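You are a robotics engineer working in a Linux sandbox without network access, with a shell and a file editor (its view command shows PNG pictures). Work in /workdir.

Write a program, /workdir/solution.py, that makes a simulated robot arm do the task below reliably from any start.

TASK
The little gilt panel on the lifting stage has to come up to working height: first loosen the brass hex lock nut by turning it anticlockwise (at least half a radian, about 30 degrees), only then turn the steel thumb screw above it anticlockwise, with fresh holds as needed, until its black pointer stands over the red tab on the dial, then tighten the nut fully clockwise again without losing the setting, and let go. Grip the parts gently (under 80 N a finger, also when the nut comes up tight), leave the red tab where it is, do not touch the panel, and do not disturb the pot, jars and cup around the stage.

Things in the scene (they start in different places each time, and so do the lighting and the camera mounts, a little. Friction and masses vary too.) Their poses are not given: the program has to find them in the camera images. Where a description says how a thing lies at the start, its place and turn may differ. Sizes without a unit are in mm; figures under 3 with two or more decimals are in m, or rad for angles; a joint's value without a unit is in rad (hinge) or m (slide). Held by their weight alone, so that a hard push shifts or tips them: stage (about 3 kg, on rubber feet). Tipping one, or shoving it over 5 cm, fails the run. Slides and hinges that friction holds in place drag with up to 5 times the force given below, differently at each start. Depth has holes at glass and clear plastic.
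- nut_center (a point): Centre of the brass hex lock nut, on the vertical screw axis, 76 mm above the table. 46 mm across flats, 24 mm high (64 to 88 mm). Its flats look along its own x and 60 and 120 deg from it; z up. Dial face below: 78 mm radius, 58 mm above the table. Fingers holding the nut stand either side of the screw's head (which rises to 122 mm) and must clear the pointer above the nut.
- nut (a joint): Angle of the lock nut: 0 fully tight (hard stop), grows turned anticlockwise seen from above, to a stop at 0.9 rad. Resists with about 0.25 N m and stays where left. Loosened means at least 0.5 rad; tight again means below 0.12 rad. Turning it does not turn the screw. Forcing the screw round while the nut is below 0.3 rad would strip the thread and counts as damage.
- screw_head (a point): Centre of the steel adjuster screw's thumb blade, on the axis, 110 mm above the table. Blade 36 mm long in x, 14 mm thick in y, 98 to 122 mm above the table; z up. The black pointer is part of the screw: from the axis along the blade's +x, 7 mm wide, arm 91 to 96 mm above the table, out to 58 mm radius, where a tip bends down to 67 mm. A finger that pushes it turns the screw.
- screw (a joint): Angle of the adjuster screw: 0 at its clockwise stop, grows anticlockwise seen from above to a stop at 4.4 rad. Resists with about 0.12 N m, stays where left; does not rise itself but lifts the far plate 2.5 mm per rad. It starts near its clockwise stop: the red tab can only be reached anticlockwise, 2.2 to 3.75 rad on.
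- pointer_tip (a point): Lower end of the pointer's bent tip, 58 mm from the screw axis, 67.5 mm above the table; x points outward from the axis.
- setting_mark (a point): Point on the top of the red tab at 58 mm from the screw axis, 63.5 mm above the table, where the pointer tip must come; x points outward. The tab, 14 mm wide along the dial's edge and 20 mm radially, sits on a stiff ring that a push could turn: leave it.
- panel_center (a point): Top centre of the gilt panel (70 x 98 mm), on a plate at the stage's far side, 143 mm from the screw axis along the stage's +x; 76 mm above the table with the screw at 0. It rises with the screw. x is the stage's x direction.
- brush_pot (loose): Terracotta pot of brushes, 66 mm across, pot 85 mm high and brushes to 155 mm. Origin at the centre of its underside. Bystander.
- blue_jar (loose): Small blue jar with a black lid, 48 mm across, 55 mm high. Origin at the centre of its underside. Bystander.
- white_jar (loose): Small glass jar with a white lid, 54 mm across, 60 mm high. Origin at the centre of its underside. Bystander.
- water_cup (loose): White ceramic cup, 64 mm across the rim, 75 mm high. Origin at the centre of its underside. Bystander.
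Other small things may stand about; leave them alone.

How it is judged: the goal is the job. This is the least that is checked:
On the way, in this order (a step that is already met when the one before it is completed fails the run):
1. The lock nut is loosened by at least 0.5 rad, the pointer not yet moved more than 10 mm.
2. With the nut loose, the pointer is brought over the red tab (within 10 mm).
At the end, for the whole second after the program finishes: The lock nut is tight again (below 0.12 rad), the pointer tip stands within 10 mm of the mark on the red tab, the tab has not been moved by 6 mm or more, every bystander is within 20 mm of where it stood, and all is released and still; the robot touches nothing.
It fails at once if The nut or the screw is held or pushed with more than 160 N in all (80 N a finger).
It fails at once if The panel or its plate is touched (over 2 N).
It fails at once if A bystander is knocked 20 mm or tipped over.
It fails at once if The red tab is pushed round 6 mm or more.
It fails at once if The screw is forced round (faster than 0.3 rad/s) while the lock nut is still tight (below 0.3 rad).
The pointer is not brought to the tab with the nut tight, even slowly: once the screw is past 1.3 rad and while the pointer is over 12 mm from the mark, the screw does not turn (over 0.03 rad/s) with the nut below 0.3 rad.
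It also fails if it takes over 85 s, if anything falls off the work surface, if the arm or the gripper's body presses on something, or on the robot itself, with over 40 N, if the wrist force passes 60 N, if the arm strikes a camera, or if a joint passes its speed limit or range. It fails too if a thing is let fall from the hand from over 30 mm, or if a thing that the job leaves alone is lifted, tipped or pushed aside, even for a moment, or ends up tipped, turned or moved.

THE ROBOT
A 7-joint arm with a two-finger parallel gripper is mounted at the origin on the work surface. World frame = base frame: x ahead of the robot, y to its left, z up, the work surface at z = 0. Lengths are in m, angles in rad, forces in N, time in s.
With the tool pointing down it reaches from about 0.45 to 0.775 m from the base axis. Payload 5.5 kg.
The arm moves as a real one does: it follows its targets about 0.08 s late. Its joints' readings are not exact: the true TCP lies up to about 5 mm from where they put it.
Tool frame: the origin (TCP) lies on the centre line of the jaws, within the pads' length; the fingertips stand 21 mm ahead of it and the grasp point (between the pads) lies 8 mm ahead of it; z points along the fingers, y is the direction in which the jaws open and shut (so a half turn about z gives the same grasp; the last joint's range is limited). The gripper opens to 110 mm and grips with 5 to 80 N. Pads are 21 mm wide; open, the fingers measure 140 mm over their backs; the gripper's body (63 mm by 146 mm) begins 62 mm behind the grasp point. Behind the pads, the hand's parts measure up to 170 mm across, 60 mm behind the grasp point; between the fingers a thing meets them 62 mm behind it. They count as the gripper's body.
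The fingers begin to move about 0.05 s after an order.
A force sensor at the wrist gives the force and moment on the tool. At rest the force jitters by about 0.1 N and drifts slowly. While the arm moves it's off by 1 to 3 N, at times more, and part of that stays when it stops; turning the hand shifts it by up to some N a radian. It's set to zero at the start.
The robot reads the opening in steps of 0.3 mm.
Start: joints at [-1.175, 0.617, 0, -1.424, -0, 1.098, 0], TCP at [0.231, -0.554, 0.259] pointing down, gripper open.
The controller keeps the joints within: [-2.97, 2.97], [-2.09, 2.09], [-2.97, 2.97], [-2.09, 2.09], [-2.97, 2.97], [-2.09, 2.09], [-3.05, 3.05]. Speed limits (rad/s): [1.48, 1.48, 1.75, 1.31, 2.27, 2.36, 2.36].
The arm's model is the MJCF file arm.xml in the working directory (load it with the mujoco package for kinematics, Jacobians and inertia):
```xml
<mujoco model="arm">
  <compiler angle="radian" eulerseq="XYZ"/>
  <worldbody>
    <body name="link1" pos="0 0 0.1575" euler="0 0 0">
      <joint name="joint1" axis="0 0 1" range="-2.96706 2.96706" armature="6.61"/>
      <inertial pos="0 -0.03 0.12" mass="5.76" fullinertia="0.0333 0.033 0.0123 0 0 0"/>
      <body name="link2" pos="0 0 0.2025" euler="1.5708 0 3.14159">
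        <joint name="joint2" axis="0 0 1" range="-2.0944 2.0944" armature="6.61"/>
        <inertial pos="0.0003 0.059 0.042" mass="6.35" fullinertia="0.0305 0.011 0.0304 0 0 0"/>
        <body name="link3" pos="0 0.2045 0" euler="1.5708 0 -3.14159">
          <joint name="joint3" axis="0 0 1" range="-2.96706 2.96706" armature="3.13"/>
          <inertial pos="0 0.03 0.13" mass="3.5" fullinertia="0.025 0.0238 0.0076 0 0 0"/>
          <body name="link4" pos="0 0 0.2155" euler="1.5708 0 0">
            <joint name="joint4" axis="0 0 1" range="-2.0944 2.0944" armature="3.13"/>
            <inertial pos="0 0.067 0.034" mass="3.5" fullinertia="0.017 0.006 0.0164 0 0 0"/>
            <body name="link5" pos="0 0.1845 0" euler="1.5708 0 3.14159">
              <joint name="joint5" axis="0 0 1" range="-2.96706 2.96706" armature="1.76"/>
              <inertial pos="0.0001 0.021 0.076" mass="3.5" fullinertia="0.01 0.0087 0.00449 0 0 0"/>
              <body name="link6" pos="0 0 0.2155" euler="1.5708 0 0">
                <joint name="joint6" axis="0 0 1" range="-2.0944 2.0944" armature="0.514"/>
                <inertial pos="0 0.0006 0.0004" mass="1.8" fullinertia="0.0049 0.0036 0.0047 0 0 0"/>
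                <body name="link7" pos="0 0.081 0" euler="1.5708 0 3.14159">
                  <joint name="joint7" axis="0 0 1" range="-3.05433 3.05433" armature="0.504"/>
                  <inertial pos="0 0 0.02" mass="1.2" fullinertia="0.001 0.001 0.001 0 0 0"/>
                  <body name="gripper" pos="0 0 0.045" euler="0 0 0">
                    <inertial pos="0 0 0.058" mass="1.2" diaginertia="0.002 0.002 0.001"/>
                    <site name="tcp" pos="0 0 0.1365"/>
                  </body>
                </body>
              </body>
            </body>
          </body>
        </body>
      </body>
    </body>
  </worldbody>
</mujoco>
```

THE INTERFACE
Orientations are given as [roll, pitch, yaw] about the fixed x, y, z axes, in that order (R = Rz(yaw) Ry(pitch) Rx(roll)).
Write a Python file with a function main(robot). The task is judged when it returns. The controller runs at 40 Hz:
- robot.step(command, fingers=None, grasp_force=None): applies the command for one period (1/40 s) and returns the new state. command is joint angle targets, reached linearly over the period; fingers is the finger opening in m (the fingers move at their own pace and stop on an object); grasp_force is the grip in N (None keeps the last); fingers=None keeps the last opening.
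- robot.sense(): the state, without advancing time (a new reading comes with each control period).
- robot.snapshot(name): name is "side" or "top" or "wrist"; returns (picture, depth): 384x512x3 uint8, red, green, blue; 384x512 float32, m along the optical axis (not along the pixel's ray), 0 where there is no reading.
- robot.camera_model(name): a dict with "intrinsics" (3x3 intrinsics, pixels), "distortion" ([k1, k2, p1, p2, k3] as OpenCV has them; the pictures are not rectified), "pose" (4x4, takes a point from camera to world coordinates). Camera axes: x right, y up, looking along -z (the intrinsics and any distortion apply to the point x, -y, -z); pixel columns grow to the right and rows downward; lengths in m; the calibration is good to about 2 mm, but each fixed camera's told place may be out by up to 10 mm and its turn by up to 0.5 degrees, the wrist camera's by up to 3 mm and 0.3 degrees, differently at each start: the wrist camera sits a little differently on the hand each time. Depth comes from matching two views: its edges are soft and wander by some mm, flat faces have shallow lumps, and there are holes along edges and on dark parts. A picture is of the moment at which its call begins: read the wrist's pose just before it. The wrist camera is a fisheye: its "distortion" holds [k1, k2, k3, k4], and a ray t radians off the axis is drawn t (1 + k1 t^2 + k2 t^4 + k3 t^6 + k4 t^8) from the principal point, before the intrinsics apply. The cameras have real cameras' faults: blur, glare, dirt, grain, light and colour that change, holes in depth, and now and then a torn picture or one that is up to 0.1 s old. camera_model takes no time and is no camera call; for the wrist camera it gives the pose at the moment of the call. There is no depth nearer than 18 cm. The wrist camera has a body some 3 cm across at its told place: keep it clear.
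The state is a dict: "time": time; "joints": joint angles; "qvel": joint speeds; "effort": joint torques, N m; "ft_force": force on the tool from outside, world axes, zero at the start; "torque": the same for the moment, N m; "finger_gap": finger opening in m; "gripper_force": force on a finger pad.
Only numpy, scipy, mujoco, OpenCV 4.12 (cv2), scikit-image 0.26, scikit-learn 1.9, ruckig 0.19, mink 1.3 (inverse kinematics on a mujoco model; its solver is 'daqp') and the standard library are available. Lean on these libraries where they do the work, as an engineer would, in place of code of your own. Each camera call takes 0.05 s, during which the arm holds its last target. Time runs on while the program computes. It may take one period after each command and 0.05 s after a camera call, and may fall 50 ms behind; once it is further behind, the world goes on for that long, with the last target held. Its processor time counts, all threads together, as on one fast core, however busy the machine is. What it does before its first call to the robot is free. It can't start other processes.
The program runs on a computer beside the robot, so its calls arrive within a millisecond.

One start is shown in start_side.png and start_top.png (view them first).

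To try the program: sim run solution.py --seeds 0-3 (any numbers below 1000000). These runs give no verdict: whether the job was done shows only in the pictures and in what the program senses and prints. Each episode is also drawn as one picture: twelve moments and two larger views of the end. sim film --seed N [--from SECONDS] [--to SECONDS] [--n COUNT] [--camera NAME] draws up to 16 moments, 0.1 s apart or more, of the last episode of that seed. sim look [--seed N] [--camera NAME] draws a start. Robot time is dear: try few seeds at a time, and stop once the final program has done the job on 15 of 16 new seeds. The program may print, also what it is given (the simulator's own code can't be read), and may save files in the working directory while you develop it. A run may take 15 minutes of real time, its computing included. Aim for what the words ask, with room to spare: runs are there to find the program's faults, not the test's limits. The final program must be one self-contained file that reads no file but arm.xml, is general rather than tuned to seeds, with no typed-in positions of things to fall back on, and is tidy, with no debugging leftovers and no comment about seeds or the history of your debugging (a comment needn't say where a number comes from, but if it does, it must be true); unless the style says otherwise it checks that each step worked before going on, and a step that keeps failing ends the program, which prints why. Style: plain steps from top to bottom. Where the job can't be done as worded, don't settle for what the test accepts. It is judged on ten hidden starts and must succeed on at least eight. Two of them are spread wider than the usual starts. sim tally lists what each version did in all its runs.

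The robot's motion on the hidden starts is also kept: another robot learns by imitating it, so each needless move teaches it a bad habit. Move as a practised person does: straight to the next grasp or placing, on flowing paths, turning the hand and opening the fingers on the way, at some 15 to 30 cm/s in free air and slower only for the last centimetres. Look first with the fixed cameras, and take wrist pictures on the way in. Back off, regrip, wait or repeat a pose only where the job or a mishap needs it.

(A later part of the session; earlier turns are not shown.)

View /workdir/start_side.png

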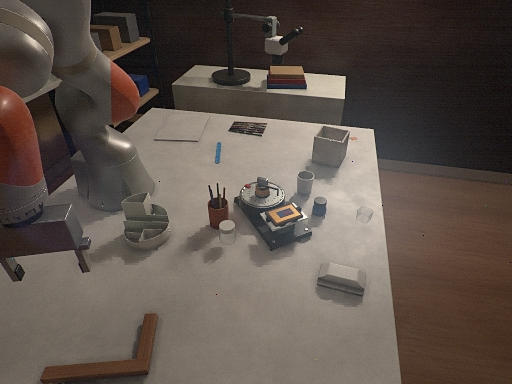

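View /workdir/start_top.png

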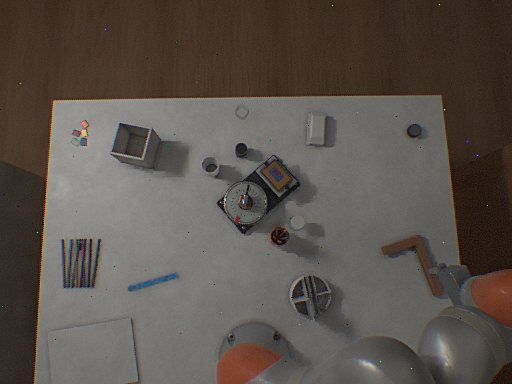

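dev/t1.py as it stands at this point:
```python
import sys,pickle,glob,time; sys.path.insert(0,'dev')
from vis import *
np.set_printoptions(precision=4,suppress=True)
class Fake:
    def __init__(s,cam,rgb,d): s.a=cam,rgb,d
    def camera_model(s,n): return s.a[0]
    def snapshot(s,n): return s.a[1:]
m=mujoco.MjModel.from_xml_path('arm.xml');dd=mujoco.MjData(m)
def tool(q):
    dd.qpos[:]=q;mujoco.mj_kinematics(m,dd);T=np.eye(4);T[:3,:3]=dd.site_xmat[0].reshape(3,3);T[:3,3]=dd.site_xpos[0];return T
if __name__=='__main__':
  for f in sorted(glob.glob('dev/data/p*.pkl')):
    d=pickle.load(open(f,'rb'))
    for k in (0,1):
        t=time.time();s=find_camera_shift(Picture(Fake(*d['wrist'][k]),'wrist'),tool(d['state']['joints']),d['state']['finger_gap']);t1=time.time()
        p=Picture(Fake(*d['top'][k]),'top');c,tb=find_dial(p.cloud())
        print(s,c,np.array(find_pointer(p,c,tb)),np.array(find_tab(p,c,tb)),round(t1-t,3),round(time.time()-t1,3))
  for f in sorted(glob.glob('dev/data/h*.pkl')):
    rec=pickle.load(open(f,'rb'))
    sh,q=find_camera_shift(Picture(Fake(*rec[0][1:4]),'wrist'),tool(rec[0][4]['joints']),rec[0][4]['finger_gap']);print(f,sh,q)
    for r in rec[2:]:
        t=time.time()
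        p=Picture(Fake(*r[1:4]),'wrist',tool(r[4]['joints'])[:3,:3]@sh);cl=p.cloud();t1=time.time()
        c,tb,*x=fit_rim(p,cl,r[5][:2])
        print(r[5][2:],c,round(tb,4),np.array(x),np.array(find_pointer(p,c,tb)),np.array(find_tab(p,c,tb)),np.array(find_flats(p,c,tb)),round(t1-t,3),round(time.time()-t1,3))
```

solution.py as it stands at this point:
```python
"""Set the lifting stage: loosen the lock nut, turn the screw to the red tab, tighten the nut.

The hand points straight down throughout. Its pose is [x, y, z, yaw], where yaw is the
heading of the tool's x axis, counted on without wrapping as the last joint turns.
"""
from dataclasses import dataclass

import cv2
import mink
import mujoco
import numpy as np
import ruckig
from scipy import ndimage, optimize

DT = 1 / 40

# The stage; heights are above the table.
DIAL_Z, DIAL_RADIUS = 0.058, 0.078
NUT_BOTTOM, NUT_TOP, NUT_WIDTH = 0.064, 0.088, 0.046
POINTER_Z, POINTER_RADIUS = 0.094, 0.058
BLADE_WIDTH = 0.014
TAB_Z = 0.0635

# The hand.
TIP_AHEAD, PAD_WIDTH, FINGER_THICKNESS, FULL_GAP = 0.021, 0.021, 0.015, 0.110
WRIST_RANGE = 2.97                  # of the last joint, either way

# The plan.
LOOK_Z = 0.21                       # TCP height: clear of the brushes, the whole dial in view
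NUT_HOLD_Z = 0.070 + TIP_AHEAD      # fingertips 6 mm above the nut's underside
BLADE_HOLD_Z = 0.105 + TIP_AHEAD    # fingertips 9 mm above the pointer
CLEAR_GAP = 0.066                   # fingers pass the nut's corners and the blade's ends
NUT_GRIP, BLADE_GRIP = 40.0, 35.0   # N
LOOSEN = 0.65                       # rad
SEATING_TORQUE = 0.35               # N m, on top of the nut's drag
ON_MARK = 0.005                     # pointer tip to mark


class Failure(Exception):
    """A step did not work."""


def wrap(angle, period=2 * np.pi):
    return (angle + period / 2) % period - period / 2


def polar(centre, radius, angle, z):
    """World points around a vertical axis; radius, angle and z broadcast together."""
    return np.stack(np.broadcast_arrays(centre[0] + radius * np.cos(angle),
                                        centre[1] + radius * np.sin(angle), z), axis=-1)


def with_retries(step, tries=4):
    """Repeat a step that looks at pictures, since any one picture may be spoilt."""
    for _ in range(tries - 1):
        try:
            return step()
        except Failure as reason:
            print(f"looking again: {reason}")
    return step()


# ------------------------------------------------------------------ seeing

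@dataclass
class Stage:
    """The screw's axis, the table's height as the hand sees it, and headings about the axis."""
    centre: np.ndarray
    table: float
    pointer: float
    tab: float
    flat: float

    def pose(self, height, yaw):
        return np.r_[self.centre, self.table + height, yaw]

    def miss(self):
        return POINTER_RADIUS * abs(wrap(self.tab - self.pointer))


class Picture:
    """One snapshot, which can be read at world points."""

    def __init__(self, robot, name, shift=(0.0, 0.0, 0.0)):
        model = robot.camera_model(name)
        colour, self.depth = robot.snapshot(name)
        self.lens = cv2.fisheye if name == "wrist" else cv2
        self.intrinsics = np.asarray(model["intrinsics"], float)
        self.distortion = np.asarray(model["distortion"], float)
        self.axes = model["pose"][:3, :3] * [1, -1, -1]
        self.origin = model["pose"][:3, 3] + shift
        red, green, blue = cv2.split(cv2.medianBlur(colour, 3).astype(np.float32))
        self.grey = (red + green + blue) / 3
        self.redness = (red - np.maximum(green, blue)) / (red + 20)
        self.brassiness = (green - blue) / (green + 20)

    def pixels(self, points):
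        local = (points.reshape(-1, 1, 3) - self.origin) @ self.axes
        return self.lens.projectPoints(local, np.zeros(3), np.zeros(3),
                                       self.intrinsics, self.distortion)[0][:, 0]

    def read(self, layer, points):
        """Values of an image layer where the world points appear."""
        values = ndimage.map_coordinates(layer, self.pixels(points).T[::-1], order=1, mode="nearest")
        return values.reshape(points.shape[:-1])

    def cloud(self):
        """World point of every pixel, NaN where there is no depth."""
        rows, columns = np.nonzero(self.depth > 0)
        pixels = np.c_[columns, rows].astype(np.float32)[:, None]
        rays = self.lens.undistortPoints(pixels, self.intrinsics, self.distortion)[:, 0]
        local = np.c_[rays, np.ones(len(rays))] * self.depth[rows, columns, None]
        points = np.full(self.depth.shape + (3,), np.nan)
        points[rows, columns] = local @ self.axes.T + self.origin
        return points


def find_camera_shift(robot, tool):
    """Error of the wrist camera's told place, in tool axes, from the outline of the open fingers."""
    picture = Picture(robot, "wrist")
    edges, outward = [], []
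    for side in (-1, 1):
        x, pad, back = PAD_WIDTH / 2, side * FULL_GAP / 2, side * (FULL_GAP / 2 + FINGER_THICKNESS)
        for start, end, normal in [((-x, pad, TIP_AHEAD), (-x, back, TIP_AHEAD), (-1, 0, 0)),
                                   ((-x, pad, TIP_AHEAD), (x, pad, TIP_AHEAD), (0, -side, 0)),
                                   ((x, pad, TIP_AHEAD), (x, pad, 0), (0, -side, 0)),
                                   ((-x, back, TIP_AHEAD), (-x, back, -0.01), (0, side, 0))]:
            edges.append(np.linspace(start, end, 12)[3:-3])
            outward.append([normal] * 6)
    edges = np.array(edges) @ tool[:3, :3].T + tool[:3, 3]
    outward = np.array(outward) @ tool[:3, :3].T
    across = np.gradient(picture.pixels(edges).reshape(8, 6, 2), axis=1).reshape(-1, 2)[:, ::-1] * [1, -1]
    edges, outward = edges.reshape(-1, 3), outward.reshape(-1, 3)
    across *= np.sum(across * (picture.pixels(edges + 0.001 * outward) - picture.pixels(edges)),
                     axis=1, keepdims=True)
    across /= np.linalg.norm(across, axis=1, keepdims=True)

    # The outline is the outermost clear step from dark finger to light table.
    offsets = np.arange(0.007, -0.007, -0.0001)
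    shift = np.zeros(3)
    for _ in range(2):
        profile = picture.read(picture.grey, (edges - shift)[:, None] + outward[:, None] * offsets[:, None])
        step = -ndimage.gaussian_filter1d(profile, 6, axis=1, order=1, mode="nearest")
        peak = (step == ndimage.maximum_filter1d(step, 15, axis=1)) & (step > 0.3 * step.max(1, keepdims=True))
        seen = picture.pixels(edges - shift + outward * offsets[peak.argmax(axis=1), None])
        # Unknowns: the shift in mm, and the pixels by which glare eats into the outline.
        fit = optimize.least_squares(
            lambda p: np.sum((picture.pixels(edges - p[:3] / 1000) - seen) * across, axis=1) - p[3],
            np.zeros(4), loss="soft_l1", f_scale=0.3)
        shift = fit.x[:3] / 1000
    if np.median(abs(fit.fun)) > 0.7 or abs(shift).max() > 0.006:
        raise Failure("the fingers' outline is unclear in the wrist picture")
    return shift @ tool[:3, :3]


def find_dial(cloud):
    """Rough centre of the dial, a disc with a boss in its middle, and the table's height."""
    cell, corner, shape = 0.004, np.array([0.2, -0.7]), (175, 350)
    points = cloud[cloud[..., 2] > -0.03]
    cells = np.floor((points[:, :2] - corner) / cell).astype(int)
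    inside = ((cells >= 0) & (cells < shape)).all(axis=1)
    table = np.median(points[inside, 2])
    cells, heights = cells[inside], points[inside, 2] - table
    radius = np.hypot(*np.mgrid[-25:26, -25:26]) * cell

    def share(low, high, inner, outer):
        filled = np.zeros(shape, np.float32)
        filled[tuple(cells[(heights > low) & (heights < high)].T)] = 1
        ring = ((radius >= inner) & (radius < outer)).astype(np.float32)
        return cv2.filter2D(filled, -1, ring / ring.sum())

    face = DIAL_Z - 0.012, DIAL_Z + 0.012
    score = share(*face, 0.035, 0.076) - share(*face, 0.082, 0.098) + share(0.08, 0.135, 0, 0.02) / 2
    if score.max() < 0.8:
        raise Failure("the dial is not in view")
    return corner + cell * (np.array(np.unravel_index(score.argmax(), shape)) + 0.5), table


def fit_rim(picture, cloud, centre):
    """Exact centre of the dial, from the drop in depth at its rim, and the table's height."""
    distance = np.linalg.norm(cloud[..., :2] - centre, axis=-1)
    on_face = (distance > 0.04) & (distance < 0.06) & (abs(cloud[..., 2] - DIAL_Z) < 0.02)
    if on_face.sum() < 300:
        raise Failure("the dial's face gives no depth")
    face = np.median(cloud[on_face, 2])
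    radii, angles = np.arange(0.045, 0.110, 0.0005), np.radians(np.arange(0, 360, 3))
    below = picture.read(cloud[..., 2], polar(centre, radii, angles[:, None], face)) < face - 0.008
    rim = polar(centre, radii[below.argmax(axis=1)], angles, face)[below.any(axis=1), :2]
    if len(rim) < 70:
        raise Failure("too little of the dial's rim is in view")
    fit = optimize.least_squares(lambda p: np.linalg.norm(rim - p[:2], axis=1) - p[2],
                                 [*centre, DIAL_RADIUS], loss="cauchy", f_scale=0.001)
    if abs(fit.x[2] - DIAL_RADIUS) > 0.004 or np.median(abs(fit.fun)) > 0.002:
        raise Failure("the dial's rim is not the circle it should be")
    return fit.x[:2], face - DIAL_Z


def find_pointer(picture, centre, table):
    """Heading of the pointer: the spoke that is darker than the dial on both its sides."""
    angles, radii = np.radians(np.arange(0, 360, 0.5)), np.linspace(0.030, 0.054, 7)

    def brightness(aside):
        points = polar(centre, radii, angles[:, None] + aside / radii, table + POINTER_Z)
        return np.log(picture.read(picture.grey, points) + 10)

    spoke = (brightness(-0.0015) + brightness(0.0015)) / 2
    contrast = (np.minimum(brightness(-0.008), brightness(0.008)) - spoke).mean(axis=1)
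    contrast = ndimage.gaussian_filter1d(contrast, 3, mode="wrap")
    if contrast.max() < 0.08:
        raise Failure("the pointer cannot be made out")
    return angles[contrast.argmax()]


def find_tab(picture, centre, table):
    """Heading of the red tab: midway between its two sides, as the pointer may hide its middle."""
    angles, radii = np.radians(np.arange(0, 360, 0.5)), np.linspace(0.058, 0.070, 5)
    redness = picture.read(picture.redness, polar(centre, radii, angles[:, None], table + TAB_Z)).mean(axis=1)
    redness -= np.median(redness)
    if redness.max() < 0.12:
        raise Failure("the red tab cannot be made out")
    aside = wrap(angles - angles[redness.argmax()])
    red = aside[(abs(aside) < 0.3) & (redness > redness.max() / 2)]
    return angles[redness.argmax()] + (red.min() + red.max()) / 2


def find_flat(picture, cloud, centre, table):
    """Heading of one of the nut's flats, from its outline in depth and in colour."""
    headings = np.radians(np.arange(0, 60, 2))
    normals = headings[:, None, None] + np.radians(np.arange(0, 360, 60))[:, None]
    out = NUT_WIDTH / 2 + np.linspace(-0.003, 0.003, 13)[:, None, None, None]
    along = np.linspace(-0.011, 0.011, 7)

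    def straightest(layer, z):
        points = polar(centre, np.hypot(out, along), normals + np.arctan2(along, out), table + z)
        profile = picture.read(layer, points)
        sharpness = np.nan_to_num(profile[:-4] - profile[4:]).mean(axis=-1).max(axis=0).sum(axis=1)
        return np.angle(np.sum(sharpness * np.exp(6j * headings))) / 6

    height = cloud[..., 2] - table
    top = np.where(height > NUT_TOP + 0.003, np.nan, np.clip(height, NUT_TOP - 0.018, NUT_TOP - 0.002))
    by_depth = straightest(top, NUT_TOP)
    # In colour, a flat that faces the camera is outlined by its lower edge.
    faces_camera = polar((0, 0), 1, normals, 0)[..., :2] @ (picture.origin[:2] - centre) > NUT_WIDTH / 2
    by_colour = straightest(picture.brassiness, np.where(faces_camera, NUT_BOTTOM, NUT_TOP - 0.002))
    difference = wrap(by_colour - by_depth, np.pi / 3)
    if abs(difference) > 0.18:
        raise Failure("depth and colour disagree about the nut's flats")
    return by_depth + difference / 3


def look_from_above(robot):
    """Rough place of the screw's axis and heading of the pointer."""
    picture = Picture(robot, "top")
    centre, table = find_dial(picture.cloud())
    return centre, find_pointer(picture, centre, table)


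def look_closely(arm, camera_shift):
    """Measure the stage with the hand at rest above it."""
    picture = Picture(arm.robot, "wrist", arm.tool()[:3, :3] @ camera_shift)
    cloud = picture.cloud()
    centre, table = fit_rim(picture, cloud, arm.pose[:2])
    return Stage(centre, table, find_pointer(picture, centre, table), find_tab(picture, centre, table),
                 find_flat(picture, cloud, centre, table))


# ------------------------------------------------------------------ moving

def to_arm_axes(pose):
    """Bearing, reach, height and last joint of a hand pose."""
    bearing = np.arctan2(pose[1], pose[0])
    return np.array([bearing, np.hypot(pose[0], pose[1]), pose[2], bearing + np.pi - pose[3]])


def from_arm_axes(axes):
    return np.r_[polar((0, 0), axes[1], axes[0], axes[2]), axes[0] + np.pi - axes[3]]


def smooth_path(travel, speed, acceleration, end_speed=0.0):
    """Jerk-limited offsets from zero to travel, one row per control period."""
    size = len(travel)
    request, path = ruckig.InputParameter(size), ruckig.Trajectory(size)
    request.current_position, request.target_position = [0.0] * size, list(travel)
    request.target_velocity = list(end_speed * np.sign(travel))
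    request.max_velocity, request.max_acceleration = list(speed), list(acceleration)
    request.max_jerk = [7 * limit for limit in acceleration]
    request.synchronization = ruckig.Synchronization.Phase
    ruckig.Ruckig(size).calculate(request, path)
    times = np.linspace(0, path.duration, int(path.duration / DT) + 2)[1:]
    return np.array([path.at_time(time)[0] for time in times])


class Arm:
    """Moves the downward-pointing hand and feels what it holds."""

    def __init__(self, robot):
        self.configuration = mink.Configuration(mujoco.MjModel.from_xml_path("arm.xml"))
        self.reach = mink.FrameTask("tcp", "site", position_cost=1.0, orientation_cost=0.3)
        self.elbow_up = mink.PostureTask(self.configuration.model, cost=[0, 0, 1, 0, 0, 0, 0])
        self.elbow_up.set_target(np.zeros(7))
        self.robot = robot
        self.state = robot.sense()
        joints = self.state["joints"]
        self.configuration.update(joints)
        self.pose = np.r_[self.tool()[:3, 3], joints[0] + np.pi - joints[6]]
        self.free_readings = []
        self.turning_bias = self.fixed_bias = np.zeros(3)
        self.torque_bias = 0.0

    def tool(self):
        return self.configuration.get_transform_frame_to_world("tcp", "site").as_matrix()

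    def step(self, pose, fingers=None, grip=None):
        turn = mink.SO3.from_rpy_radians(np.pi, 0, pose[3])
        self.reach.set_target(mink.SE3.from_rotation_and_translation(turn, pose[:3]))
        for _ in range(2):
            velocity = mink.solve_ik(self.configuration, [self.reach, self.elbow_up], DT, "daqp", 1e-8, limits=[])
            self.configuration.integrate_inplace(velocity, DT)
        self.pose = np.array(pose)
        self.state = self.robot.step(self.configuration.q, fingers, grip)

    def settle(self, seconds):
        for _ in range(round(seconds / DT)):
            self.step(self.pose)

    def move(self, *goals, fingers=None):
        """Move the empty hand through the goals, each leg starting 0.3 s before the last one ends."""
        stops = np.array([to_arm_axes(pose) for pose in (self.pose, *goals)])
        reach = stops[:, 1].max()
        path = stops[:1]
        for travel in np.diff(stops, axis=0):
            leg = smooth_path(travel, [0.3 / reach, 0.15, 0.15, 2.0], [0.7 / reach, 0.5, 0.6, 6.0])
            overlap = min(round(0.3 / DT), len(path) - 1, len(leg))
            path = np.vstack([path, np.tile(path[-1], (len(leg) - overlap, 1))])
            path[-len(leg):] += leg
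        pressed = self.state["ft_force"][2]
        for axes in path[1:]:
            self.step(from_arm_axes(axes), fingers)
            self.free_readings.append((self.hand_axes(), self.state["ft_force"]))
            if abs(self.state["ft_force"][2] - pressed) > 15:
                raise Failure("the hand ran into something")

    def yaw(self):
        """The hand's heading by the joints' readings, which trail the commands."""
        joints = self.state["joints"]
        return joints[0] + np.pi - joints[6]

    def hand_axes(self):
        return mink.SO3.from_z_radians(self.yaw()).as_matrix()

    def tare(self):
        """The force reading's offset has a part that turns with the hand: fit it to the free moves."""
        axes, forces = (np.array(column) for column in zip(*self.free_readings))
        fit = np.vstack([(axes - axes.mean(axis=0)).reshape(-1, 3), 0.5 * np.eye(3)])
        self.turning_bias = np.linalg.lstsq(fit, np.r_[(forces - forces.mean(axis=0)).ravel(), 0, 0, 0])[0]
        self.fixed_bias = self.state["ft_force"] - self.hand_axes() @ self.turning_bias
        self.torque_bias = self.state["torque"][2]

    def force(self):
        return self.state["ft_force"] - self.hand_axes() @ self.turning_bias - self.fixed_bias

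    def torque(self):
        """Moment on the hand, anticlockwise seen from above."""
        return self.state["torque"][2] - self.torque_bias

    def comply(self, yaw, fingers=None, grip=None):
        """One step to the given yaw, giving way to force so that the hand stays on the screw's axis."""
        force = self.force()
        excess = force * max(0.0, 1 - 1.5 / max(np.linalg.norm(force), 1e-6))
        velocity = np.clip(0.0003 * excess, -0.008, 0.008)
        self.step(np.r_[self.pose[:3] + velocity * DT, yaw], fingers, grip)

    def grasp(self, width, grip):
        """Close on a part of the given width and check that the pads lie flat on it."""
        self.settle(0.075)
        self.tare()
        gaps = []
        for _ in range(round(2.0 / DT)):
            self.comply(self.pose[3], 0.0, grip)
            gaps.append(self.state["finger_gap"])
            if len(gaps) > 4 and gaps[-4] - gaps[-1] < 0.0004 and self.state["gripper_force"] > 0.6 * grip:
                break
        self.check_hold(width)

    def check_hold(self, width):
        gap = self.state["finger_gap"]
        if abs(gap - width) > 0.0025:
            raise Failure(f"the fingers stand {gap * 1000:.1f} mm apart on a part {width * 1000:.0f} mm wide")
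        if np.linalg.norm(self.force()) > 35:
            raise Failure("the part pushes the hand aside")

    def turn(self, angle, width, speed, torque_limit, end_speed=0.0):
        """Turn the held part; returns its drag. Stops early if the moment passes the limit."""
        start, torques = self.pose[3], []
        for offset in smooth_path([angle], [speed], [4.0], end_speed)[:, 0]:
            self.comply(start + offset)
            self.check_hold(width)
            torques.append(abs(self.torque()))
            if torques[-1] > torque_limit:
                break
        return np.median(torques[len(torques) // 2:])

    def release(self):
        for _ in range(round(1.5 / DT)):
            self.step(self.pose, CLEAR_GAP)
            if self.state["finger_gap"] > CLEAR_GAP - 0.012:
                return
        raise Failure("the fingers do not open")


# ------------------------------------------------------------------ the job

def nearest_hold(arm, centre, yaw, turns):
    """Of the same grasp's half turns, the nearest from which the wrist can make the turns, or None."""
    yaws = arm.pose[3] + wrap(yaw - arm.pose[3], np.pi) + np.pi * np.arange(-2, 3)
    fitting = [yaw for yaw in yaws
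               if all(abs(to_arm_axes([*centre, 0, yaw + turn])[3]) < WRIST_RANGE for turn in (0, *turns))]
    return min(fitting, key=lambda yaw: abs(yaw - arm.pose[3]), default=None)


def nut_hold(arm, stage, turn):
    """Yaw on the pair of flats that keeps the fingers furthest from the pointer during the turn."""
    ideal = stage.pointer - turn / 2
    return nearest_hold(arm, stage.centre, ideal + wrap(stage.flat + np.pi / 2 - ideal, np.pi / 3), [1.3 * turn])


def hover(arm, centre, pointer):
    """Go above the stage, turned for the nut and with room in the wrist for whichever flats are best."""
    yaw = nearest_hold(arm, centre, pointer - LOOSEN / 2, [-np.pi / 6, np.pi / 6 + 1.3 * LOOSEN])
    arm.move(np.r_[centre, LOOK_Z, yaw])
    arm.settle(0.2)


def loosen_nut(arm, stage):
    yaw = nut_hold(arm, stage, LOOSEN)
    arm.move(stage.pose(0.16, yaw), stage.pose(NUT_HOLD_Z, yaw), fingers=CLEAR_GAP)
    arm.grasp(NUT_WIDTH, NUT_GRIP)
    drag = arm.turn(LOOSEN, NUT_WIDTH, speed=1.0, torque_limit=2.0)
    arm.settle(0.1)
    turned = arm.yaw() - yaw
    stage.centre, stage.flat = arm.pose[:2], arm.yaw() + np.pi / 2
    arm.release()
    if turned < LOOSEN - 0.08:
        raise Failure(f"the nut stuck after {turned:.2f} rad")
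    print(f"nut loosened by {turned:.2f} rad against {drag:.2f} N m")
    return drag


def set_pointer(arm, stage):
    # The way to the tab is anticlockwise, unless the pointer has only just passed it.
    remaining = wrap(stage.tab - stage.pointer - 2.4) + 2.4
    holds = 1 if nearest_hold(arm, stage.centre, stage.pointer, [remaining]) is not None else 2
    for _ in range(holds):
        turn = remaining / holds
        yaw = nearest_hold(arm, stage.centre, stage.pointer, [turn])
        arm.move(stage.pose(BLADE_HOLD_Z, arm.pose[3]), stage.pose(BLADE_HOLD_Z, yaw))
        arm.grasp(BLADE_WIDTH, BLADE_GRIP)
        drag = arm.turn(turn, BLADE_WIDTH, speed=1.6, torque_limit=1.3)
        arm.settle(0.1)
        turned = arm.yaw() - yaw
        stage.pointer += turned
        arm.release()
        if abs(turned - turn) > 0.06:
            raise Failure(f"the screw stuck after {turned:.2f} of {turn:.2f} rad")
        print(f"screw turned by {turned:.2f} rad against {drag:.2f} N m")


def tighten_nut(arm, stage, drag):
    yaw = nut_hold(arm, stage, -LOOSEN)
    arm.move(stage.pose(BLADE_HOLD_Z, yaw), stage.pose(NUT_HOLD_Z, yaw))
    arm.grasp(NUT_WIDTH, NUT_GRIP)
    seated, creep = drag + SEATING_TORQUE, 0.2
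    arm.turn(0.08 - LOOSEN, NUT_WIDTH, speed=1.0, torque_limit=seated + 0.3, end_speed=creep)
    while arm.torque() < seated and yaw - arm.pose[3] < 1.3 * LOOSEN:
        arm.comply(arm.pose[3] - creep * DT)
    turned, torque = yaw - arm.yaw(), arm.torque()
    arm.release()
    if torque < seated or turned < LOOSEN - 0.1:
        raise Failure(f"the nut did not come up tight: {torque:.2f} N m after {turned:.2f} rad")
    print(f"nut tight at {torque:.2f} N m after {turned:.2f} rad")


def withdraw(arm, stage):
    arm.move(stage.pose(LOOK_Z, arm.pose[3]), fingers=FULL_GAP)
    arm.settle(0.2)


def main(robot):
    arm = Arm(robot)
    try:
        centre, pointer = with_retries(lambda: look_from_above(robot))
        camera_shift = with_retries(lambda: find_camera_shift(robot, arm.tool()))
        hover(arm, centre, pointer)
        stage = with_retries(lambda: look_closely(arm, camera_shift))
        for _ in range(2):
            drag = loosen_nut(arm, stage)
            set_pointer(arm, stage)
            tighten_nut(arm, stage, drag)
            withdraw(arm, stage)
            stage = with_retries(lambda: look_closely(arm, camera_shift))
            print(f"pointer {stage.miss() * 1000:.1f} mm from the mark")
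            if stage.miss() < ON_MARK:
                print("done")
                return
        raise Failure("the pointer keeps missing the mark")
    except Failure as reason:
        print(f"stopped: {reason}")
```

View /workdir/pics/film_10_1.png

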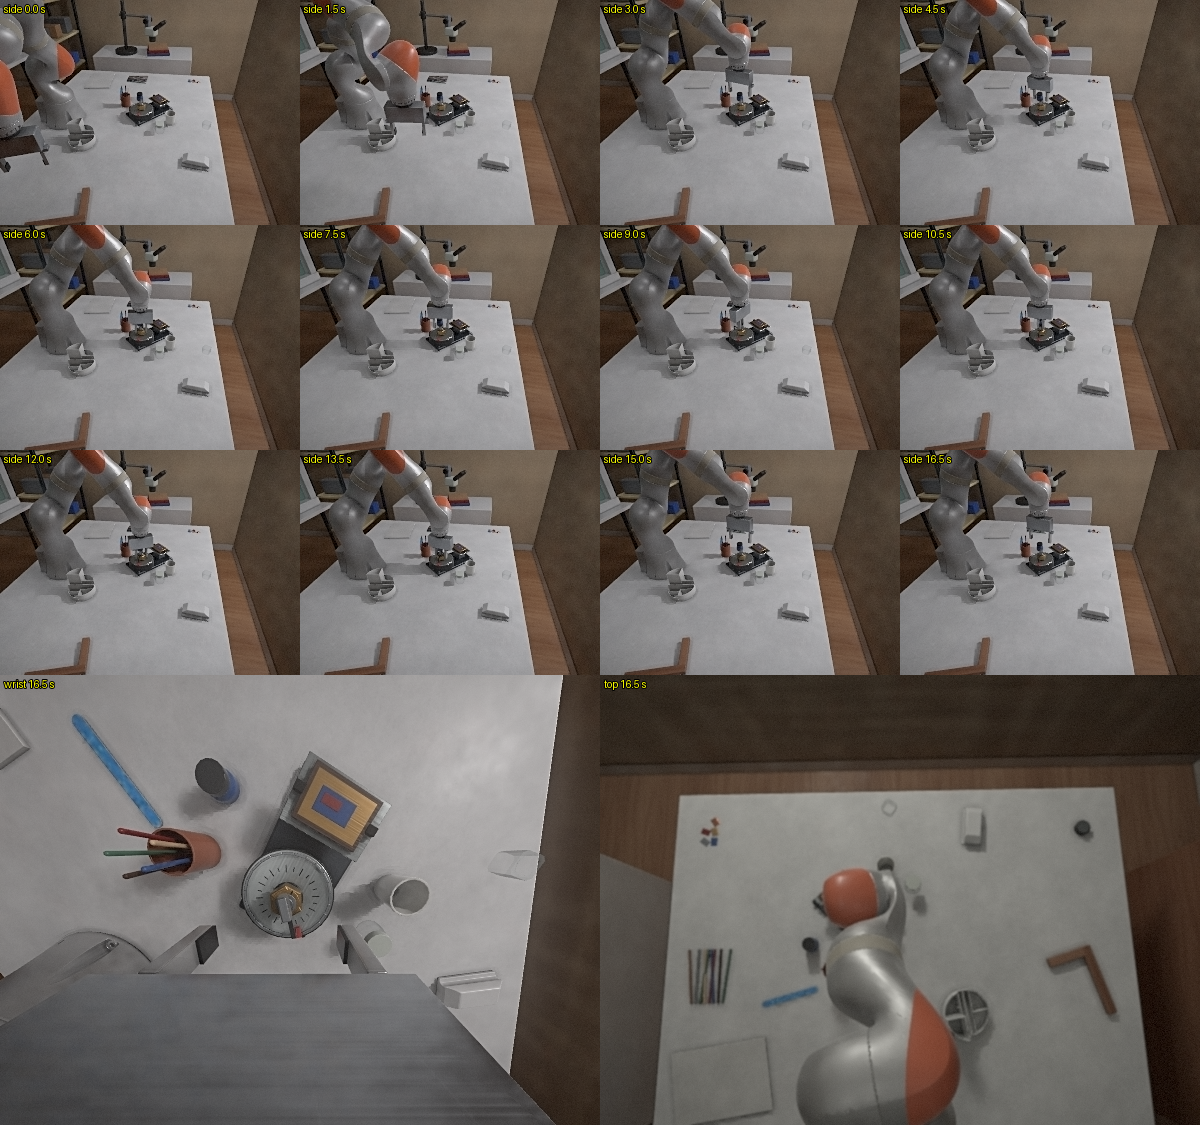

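```bash
cd /workdir; cat > dev/t5.py <<'E'
import sys,pickle,glob,time; sys.path.insert(0,'dev'); sys.path.insert(0,'.')
from t1 import Fake,tool
from solution import *
np.set_printoptions(precision=3,suppress=True)
def depth_pointer(cl,c,tb,guess):
    P=cl[np.isfinite(cl[...,2])]; d=P[:,:2]-c; r=np.hypot(*d.T); a=wrap(np.arctan2(d[:,1],d[:,0])-guess)
    s=(r>.03)&(r<.055)&(abs(P[:,2]-tb-.094)<.005)&(abs(a)<.4)
    return guess+a[s].mean(),s.sum(),np.median(P[s,2]-tb)
def depth_blade(cl,c,tb,guess):
    P=cl[np.isfinite(cl[...,2])]; d=P[:,:2]-c; r=np.hypot(*d.T)
    s=(r<.03)&(abs(P[:,2]-tb-.121)<.003)
    if s.sum()<20: return 0,0,0
    w,v=np.linalg.eigh(np.cov(d[s].T)); return guess+wrap(np.arctan2(v[1,1],v[0,1])-guess,np.pi),*(d[s].mean(0)*1e3)
ims=[]
for f in sorted(glob.glob('dev/data/h*.pkl'))+sorted(glob.glob('dev/data/r*.pkl')):
    rec=pickle.load(open(f,'rb'))
    if '/r' in f: rec=[r for r in rec[1] if r[0]=='wrist']
    else: rec=[rec[i] for i in (0,2,3,7)]
    sh=find_camera_shift(Fake(*rec[0][1:4]),tool(rec[0][4]['joints']));print(f)
    for r in rec[1:]:
        T=tool(r[4]['joints']);p=Picture(Fake(*r[1:4]),'wrist',T[:3,:3]@sh);cl=p.cloud()
        c,tb=fit_rim(p,cl,T[:2,3]);g=find_pointer(p,c,tb)
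        print(c*1e3,np.array([g,find_tab(p,c,tb)]),np.array(depth_pointer(cl,c,tb,g)),np.array(depth_blade(cl,c,tb,g)))
        if '/r' in f:
            G=np.mgrid[-250:250,-250:250]*.00035
            P=np.stack([c[0]-G[0],c[1]-G[1],G[0]*0+.0635+tb],-1)
            ims.append(np.dstack([p.read(r[2][...,k],P) for k in (2,1,0)]))
cv2.imwrite('/tmp/m.png',np.hstack(ims[:4]))
E
python dev/t5.py
```

View /tmp/m.png

```text
dev/data/h468_105.pkl
[482.849  89.161] [1.606 4.66 ] [ 1.604 66.     0.094] [1.594 0.174 0.046]
[482.453  89.274] [1.597 4.673] [  1.603 113.      0.095] [1.587 0.728 0.093]
[482.948  89.331] [1.641 4.656] [  1.619 107.      0.095] [ 1.61  -2.365 -0.279]
dev/data/h572_-157.pkl
[ 566.635 -160.342] [5.986 2.352] [ 6.006 73.     0.095] [ 5.988  1.246 -0.961]
[ 565.624 -160.56 ] [5.986 2.33 ] [  6.004 141.      0.095] [ 6.     2.268 -0.868]
[ 565.014 -159.164] [5.995 2.343] [ 5.992 93.     0.095] [ 6.003 -2.379  0.439]
dev/data/h596_-105.pkl
[ 597.114 -104.718] [5.943 2.675] [ 5.952 61.     0.095] [ 5.957  0.881 -1.397]
[ 597.16  -105.018] [5.943 2.679] [  5.943 118.      0.095] [ 5.952  1.06  -1.182]
[ 595.829 -106.124] [5.969 2.666] [ 5.969 78.     0.095] [ 5.954 -2.341  0.932]
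dev/data/r319218.pkl
[482.79   89.524] [1.632 4.66 ] [ 1.607 82.     0.095] [ 1.586 -1.936 -1.458]
[483.236  89.053] [4.625 4.704] [ 4.622 75.     0.095] [4.632 0.021 1.679]
```

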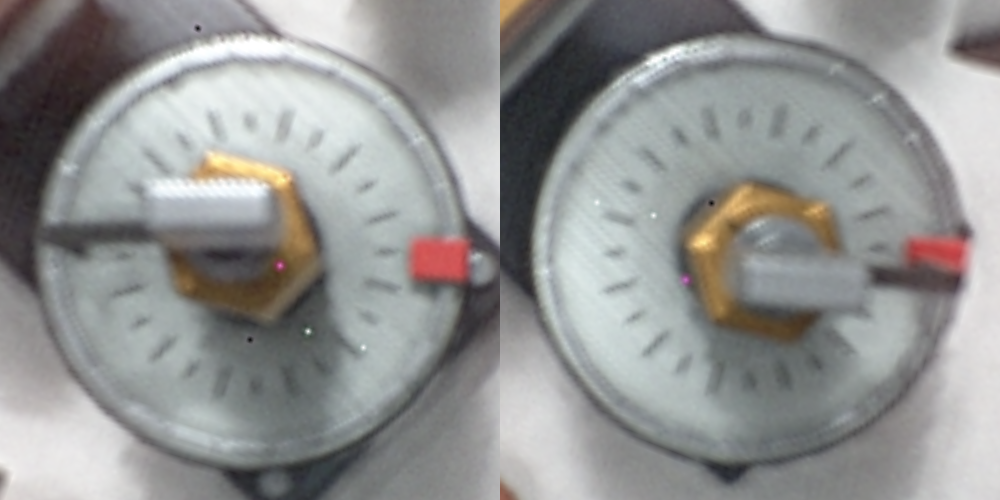

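```bash
cd /workdir; python - <<'E'
s=open('solution.py').read()
def rep(a,b):
    global s
    assert s.count(a)==1,a
    s=s.replace(a,b)
def between(a,b,new):
    global s
    i=s.index(a); j=s.index(b,i) if b else len(s)
    s=s[:i]+new+s[j:]
rep("NUT_BOTTOM, NUT_TOP, NUT_WIDTH = 0.064, 0.088, 0.046","NUT_TOP, NUT_WIDTH = 0.088, 0.046")
rep("ON_MARK = 0.005                     # pointer tip to mark","OVERRUN = 0.2                       # rad of extra turn allowed for finding the nut's stop\nON_MARK = 0.006                     # pointer tip to mark")
between("def with_retries","# ------------------------------------------------------------------ seeing",'''def with_retries(step, recover=lambda: None, tries=3):
    """Run a step; if it fails, recover and run it again."""
    for _ in range(tries - 1):
        try:
            return step()
        except Failure as reason:
            print(f"trying again: {reason}")
            recover()
    return step()


''')
rep('''    flat: float

''','''    flat: float         # one of the nut's flats, followed as the nut turns
    tight: float        # that flat at the start

''')
rep("        self.brassiness = (green - blue) / (green + 20)\n","")
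between("def find_tab","def look_from_above",'''def refine_pointer(cloud, centre, table, heading):
    """Sharpen the pointer's heading with the depth of its arm, if the dark arm gives any."""
    points = cloud[abs(cloud[..., 2] - table - POINTER_Z) < 0.005][:, :2] - centre
    radius, aside = np.hypot(*points.T), wrap(np.arctan2(points[:, 1], points[:, 0]) - heading)
    on_arm = (radius > 0.030) & (radius < 0.055) & (abs(aside) < 0.3)
    return heading + aside[on_arm].mean() if on_arm.sum() > 40 else heading


def find_tab(picture, centre, table):
    """Heading of the red tab: midway between its two sides."""
    angles, radii = np.radians(np.arange(0, 360, 0.5)), np.linspace(0.058, 0.070, 5)
    redness = picture.read(picture.redness, polar(centre, radii, angles[:, None], table + TAB_Z)).mean(axis=1)
    redness -= np.median(redness)
    aside = wrap(angles - angles[redness.argmax()])
    red = aside[(abs(aside) < 0.3) & (redness >= redness.max() / 2)]
    if redness.max() < 0.1 or np.ptp(red) < 0.1:
        raise Failure("the red tab cannot be made out")
    return angles[redness.argmax()] + (red.min() + red.max()) / 2


def find_flat(picture, cloud, centre, table):
    """Heading of one of the nut's flats: where six straight edges best match its top in depth."""
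    headings = np.radians(np.arange(0, 60, 2))
    normals = headings[:, None, None] + np.radians(np.arange(0, 360, 60))[:, None]
    out = NUT_WIDTH / 2 + np.linspace(-0.003, 0.003, 13)[:, None, None, None]
    along = np.linspace(-0.011, 0.011, 7)
    below_top = table + NUT_TOP - cloud[..., 2]
    drop = np.where(below_top < -0.003, np.nan, np.clip((below_top - 0.002) / 0.016, 0, 1))
    profile = picture.read(drop, polar(centre, np.hypot(out, along), normals + np.arctan2(along, out),
                                       table + NUT_TOP))
    sharpness = np.nan_to_num(profile[4:] - profile[:-4]).mean(axis=-1).max(axis=0).sum(axis=1)
    sixfold = np.mean(sharpness * np.exp(6j * headings))
    if abs(sixfold) < 0.03:
        raise Failure("the nut's flats cannot be made out")
    return np.angle(sixfold) / 6


''')
between("def look_closely","# ------------------------------------------------------------------ moving",'''def look_closely(arm, camera_shift, before=None):
    """Measure the stage with the hand at rest above it.

    Later looks keep the tab's first heading, as the pointer hides the tab once it stands over it.
    """
    picture = Picture(arm.robot, "wrist", arm.tool()[:3, :3] @ camera_shift)
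    cloud = picture.cloud()
    centre, table = fit_rim(picture, cloud, arm.pose[:2])
    pointer = refine_pointer(cloud, centre, table, find_pointer(picture, centre, table))
    flat = find_flat(picture, cloud, centre, table)
    if before is None:
        return Stage(centre, table, pointer, find_tab(picture, centre, table), flat, flat)
    return Stage(centre, table, pointer, before.tab, before.flat + wrap(flat - before.flat, np.pi / 3), before.tight)


''')
rep('''        pressed = self.state["ft_force"][2]
''','''        unloaded = self.state["ft_force"][2]
''')
rep('''abs(self.state["ft_force"][2] - pressed) > 15:
                raise Failure("the hand ran into something")''','''self.state["ft_force"][2] - unloaded > 15:
                raise Failure("the hand came down on something")''')
rep('''    def settle(self, seconds):
        for _ in range(round(seconds / DT)):
            self.step(self.pose)
''','''    def settle(self, seconds, fingers=None):
        for _ in range(round(seconds / DT)):
            self.step(self.pose, fingers)
''')
between("    def grasp(self","    def release(self",'''    def grasp(self, width, grip):
        """Close on a part, slowly over the last millimetres, and check that the pads lie flat on it."""
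        self.settle(0.1, width + 0.008)
        self.tare()
        for count in range(round(1.5 / DT)):
            self.comply(self.pose[3], max(width + 0.008 - 0.002 * count, 0.0), grip)
            if self.state["gripper_force"] > 0.8 * grip:
                break
        self.comply(self.pose[3], 0.0)
        if not self.holds(width):
            raise Failure(f"no sound grip: fingers {self.state['finger_gap'] * 1000:.1f} mm apart "
                          f"on a part {width * 1000:.0f} mm wide")

    def holds(self, width):
        """The pads lie flat on the part, and it does not push the hand aside."""
        return abs(self.state["finger_gap"] - width) < 0.0022 and np.linalg.norm(self.force()) < 35

    def turn(self, angle, width, speed, torque_limit, end_speed=0.0):
        """Turn the held part and return its drag; stop early if it jams or slips in the fingers."""
        start, torques = self.pose[3], []
        for offset in smooth_path([angle], [speed], [4.0], end_speed)[:, 0]:
            self.comply(start + offset)
            torques.append(abs(self.torque()))
            if torques[-1] > torque_limit or not self.holds(width):
                self.stop_turning()
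                break
        return np.median(torques[len(torques) // 2:])

    def stop_turning(self):
        """Stay where the hand is now, so that it does not press on to the yaw last ordered."""
        self.pose[3] = self.yaw()

''')
between("def nut_hold",None,'''def nut_hold(arm, stage, turn):
    """Yaw on the pair of flats that keeps the fingers furthest from the pointer during the turn."""
    ideal = stage.pointer - turn / 2
    yaw = ideal + wrap(stage.flat + np.pi / 2 - ideal, np.pi / 3)
    return nearest_hold(arm, stage.centre, yaw, [turn, turn - OVERRUN])


def hover(arm, centre, pointer):
    """Go above the stage, turned for the nut, on the half turn that leaves most anticlockwise travel."""
    spare = np.pi / 6 + 0.15    # to turn on to the flats once they have been seen
    most_clockwise = np.arctan2(centre[1], centre[0]) + np.pi - WRIST_RANGE + spare
    arm.move(np.r_[centre, LOOK_Z, most_clockwise + (pointer - LOOSEN / 2 - most_clockwise) % np.pi])
    arm.settle(0.2)


def go_to_hold(arm, stage, height, yaw):
    """Line the fingers up while they are above the pointer, then bring them to the height."""
    above = stage.pose(BLADE_HOLD_Z, arm.pose[3])
    if arm.pose[2] > above[2] + 0.05:
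        arm.move(stage.pose(LOOK_Z - 0.05, yaw), stage.pose(height, yaw), fingers=CLEAR_GAP)
    elif arm.pose[2] > above[2] - 0.005:
        arm.move(stage.pose(BLADE_HOLD_Z, yaw), stage.pose(height, yaw))
    else:
        arm.move(above, stage.pose(BLADE_HOLD_Z, yaw), stage.pose(height, yaw))


def loosen_nut(arm, stage):
    """Returns the nut's drag."""
    turn = stage.tight + LOOSEN - stage.flat
    yaw = nut_hold(arm, stage, turn)
    go_to_hold(arm, stage, NUT_HOLD_Z, yaw)
    arm.grasp(NUT_WIDTH, NUT_GRIP)
    drag = arm.turn(turn, NUT_WIDTH, speed=1.0, torque_limit=2.0)
    arm.settle(0.05)
    stage.flat += arm.yaw() - yaw
    stage.centre = arm.pose[:2]
    arm.release()
    if stage.flat - stage.tight < LOOSEN - 0.05:
        raise Failure(f"the nut stuck or slipped at {stage.flat - stage.tight:.2f} rad")
    print(f"nut loosened by {stage.flat - stage.tight:.2f} rad against {drag:.2f} N m")
    return drag


def set_pointer(arm, stage):
    # The way to the tab is anticlockwise, unless the pointer has only just passed it.
    remaining = wrap(stage.tab - stage.pointer - 2.4) + 2.4
    holds = 1 if nearest_hold(arm, stage.centre, stage.pointer, [remaining]) is not None else 2
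    turn = remaining / holds
    for _ in range(holds):
        yaw = nearest_hold(arm, stage.centre, stage.pointer, [turn])
        go_to_hold(arm, stage, BLADE_HOLD_Z, yaw)
        arm.grasp(BLADE_WIDTH, BLADE_GRIP)
        drag = arm.turn(turn, BLADE_WIDTH, speed=1.6, torque_limit=1.3)
        arm.settle(0.05)
        turned = arm.yaw() - yaw
        stage.pointer += turned
        arm.release()
        if abs(turned - turn) > 0.05:
            raise Failure(f"the screw stuck or slipped after {turned:.2f} of {turn:.2f} rad")
        print(f"screw turned by {turned:.2f} rad against {drag:.2f} N m")


def tighten_nut(arm, stage, drag):
    """Turn the nut most of the way back, then creep on until its stop is felt."""
    turn, seated, creep = stage.tight - stage.flat, drag + SEATING_TORQUE, 0.18
    yaw = nut_hold(arm, stage, turn)
    go_to_hold(arm, stage, NUT_HOLD_Z, yaw)
    arm.grasp(NUT_WIDTH, NUT_GRIP)
    if turn < -0.1:
        arm.turn(turn + 0.06, NUT_WIDTH, speed=1.0, torque_limit=seated + 0.2, end_speed=creep)
    while arm.torque() < seated and arm.holds(NUT_WIDTH) and arm.pose[3] > yaw + turn - OVERRUN:
        arm.comply(arm.pose[3] - creep * DT)
    torque = arm.torque()
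    stage.flat += arm.yaw() - yaw
    arm.stop_turning()
    arm.release()
    report = f"{torque:.2f} N m, {stage.flat - stage.tight:+.2f} rad from where it started"
    if torque < seated or stage.flat - stage.tight > 0.09:
        raise Failure(f"the nut did not come up tight: {report}")
    print(f"nut tight: {report}")


def withdraw(arm):
    arm.release()
    arm.move(np.r_[arm.pose[:2], LOOK_Z, arm.pose[3]], fingers=FULL_GAP)
    arm.settle(0.2)


def main(robot):
    arm = Arm(robot)

    def withdraw_and_look():
        nonlocal stage
        withdraw(arm)
        stage = with_retries(lambda: look_closely(arm, camera_shift, stage), tries=6)

    try:
        centre, pointer = with_retries(lambda: look_from_above(robot), tries=6)
        camera_shift = with_retries(lambda: find_camera_shift(robot, arm.tool()), tries=6)
        hover(arm, centre, pointer)
        stage = with_retries(lambda: look_closely(arm, camera_shift), tries=6)
        for _ in range(2):
            drag = with_retries(lambda: loosen_nut(arm, stage), withdraw_and_look)
            with_retries(lambda: set_pointer(arm, stage), withdraw_and_look)
            with_retries(lambda: tighten_nut(arm, stage, drag), withdraw_and_look)
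            withdraw_and_look()
            print(f"pointer {stage.miss() * 1000:.1f} mm from the mark")
            if stage.miss() < ON_MARK:
                print("done")
                return
        raise Failure("the pointer keeps missing the mark")
    except Failure as reason:
        arm.release()
        print(f"stopped: {reason}")
''')
between("    def release(self","# ------------------------------------------------------------------ the job",'''    def release(self):
        """Open the fingers, waiting only until they are off the part."""
        for _ in range(round(1.5 / DT)):
            if self.state["finger_gap"] > CLEAR_GAP - 0.012:
                break
            self.step(self.pose, CLEAR_GAP)


''')
open('solution.py','w').write(s)
E
cat > dev/t6.py <<'E'
import sys,pickle,glob,time; sys.path.insert(0,'dev'); sys.path.insert(0,'.')
from t1 import Fake,tool
src=open('solution.py').read().replace("    if abs(sixfold) <","    print('   six %.3f'%abs(sixfold),end='')\n    if abs(sixfold) <").replace("    if contrast.max() <","    print('   ptr %.3f'%contrast.max(),end='')\n    if contrast.max() <").replace("    if redness.max() <","    print('   red %.2f %.2f'%(redness.max(),np.ptp(red)),end='')\n    if redness.max() <").replace("    if abs(fit.x[2] -","    print('   rim %d %.1f %.1f'%(len(rim),fit.x[2]*1e3,np.median(abs(fit.fun))*1e3),end='')\n    if abs(fit.x[2] -").replace("    if np.median(abs(fit.fun)) > 0.7","    print(' fing %.2f'%np.median(abs(fit.fun)),fit.x.round(1))\n    if np.median(abs(fit.fun)) > 0.7").replace("    if score.max() <","    print(' dial %.2f'%score.max(),end='')\n    if score.max() <")
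exec(src)
np.set_printoptions(precision=3,suppress=True)
for f in sorted(glob.glob('dev/data/'+sys.argv[1]+'*.pkl')):
    rec=pickle.load(open(f,'rb')); print(f,end='')
    if '/r' in f:
        look_from_above(Fake(*[r for r in rec[1] if r[0]=='top'][-1][1:4])); rec=[r for r in rec[1] if r[0]=='wrist']
    else: rec=[rec[i] for i in (0,2,3,7)]
    sh=find_camera_shift(Fake(*rec[0][1:4]),tool(rec[0][4]['joints']))
    for r in rec[1:]:
        T=tool(r[4]['joints'])
        class A: robot=Fake(*r[1:4]); pose=T[:3,3]; tool=lambda:T
        try:
            s=look_closely(A,sh); print('  ',s.centre*1e3,np.array([s.pointer,s.tab,s.flat]))
        except Failure as e: print(e)
E
python dev/t6.py h; python dev/t6.py r
```

```text
dev/data/h468_105.pkl fing 0.20 [-1.9 -2.1 -1.4 -0.4]
   rim 120 77.3 1.0   ptr 0.604   six 0.386   red 0.60 0.24   [482.849  89.161] [ 1.604  4.66  -0.215]
   rim 115 77.2 0.9   ptr 0.606   six 0.274   red 0.60 0.24   [482.453  89.274] [ 1.603  4.673 -0.186]
   rim 111 77.9 0.7   ptr 0.521   six 0.272   red 0.56 0.24   [482.948  89.331] [ 1.619  4.656 -0.225]
dev/data/h572_-157.pkl fing 0.25 [ 0.8 -1.9 -0.6 -0.4]
   rim 120 76.3 0.7   ptr 0.389   six 0.232   red 0.49 0.22   [ 566.635 -160.342] [6.006 2.352 0.155]
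   rim 114 77.5 1.0   ptr 0.256   six 0.356   red 0.43 0.23   [ 565.624 -160.56 ] [6.004 2.33  0.157]
   rim 115 76.6 0.7   ptr 0.487   six 0.373   red 0.49 0.22   [ 565.014 -159.164] [5.992 2.343 0.151]
dev/data/h596_-105.pkl fing 0.43 [ 1.3 -1.4 -2.2  0.9]
   rim 120 76.8 0.8   ptr 0.395   six 0.228   red 0.36 0.18   [ 597.114 -104.718] [5.952 2.675 0.204]
   rim 113 76.5 0.6   ptr 0.361   six 0.263   red 0.34 0.19   [ 597.16  -105.018] [5.943 2.679 0.18 ]
   rim 114 76.9 0.9   ptr 0.470   six 0.388   red 0.38 0.22   [ 595.829 -106.124] [5.969 2.666 0.182]
dev/data/r319218.pkl dial 1.42   ptr 0.315 fing 0.16 [-1.9 -2.1 -1.3 -0.4]
   rim 120 77.2 0.6   ptr 0.542   six 0.401   red 0.57 0.23   [482.79   89.524] [ 1.607  4.66  -0.238]
   rim 120 77.1 0.7   ptr 0.352   six 0.396   red 0.59 0.16   [483.236  89.053] [ 4.628  4.704 -0.253]
```

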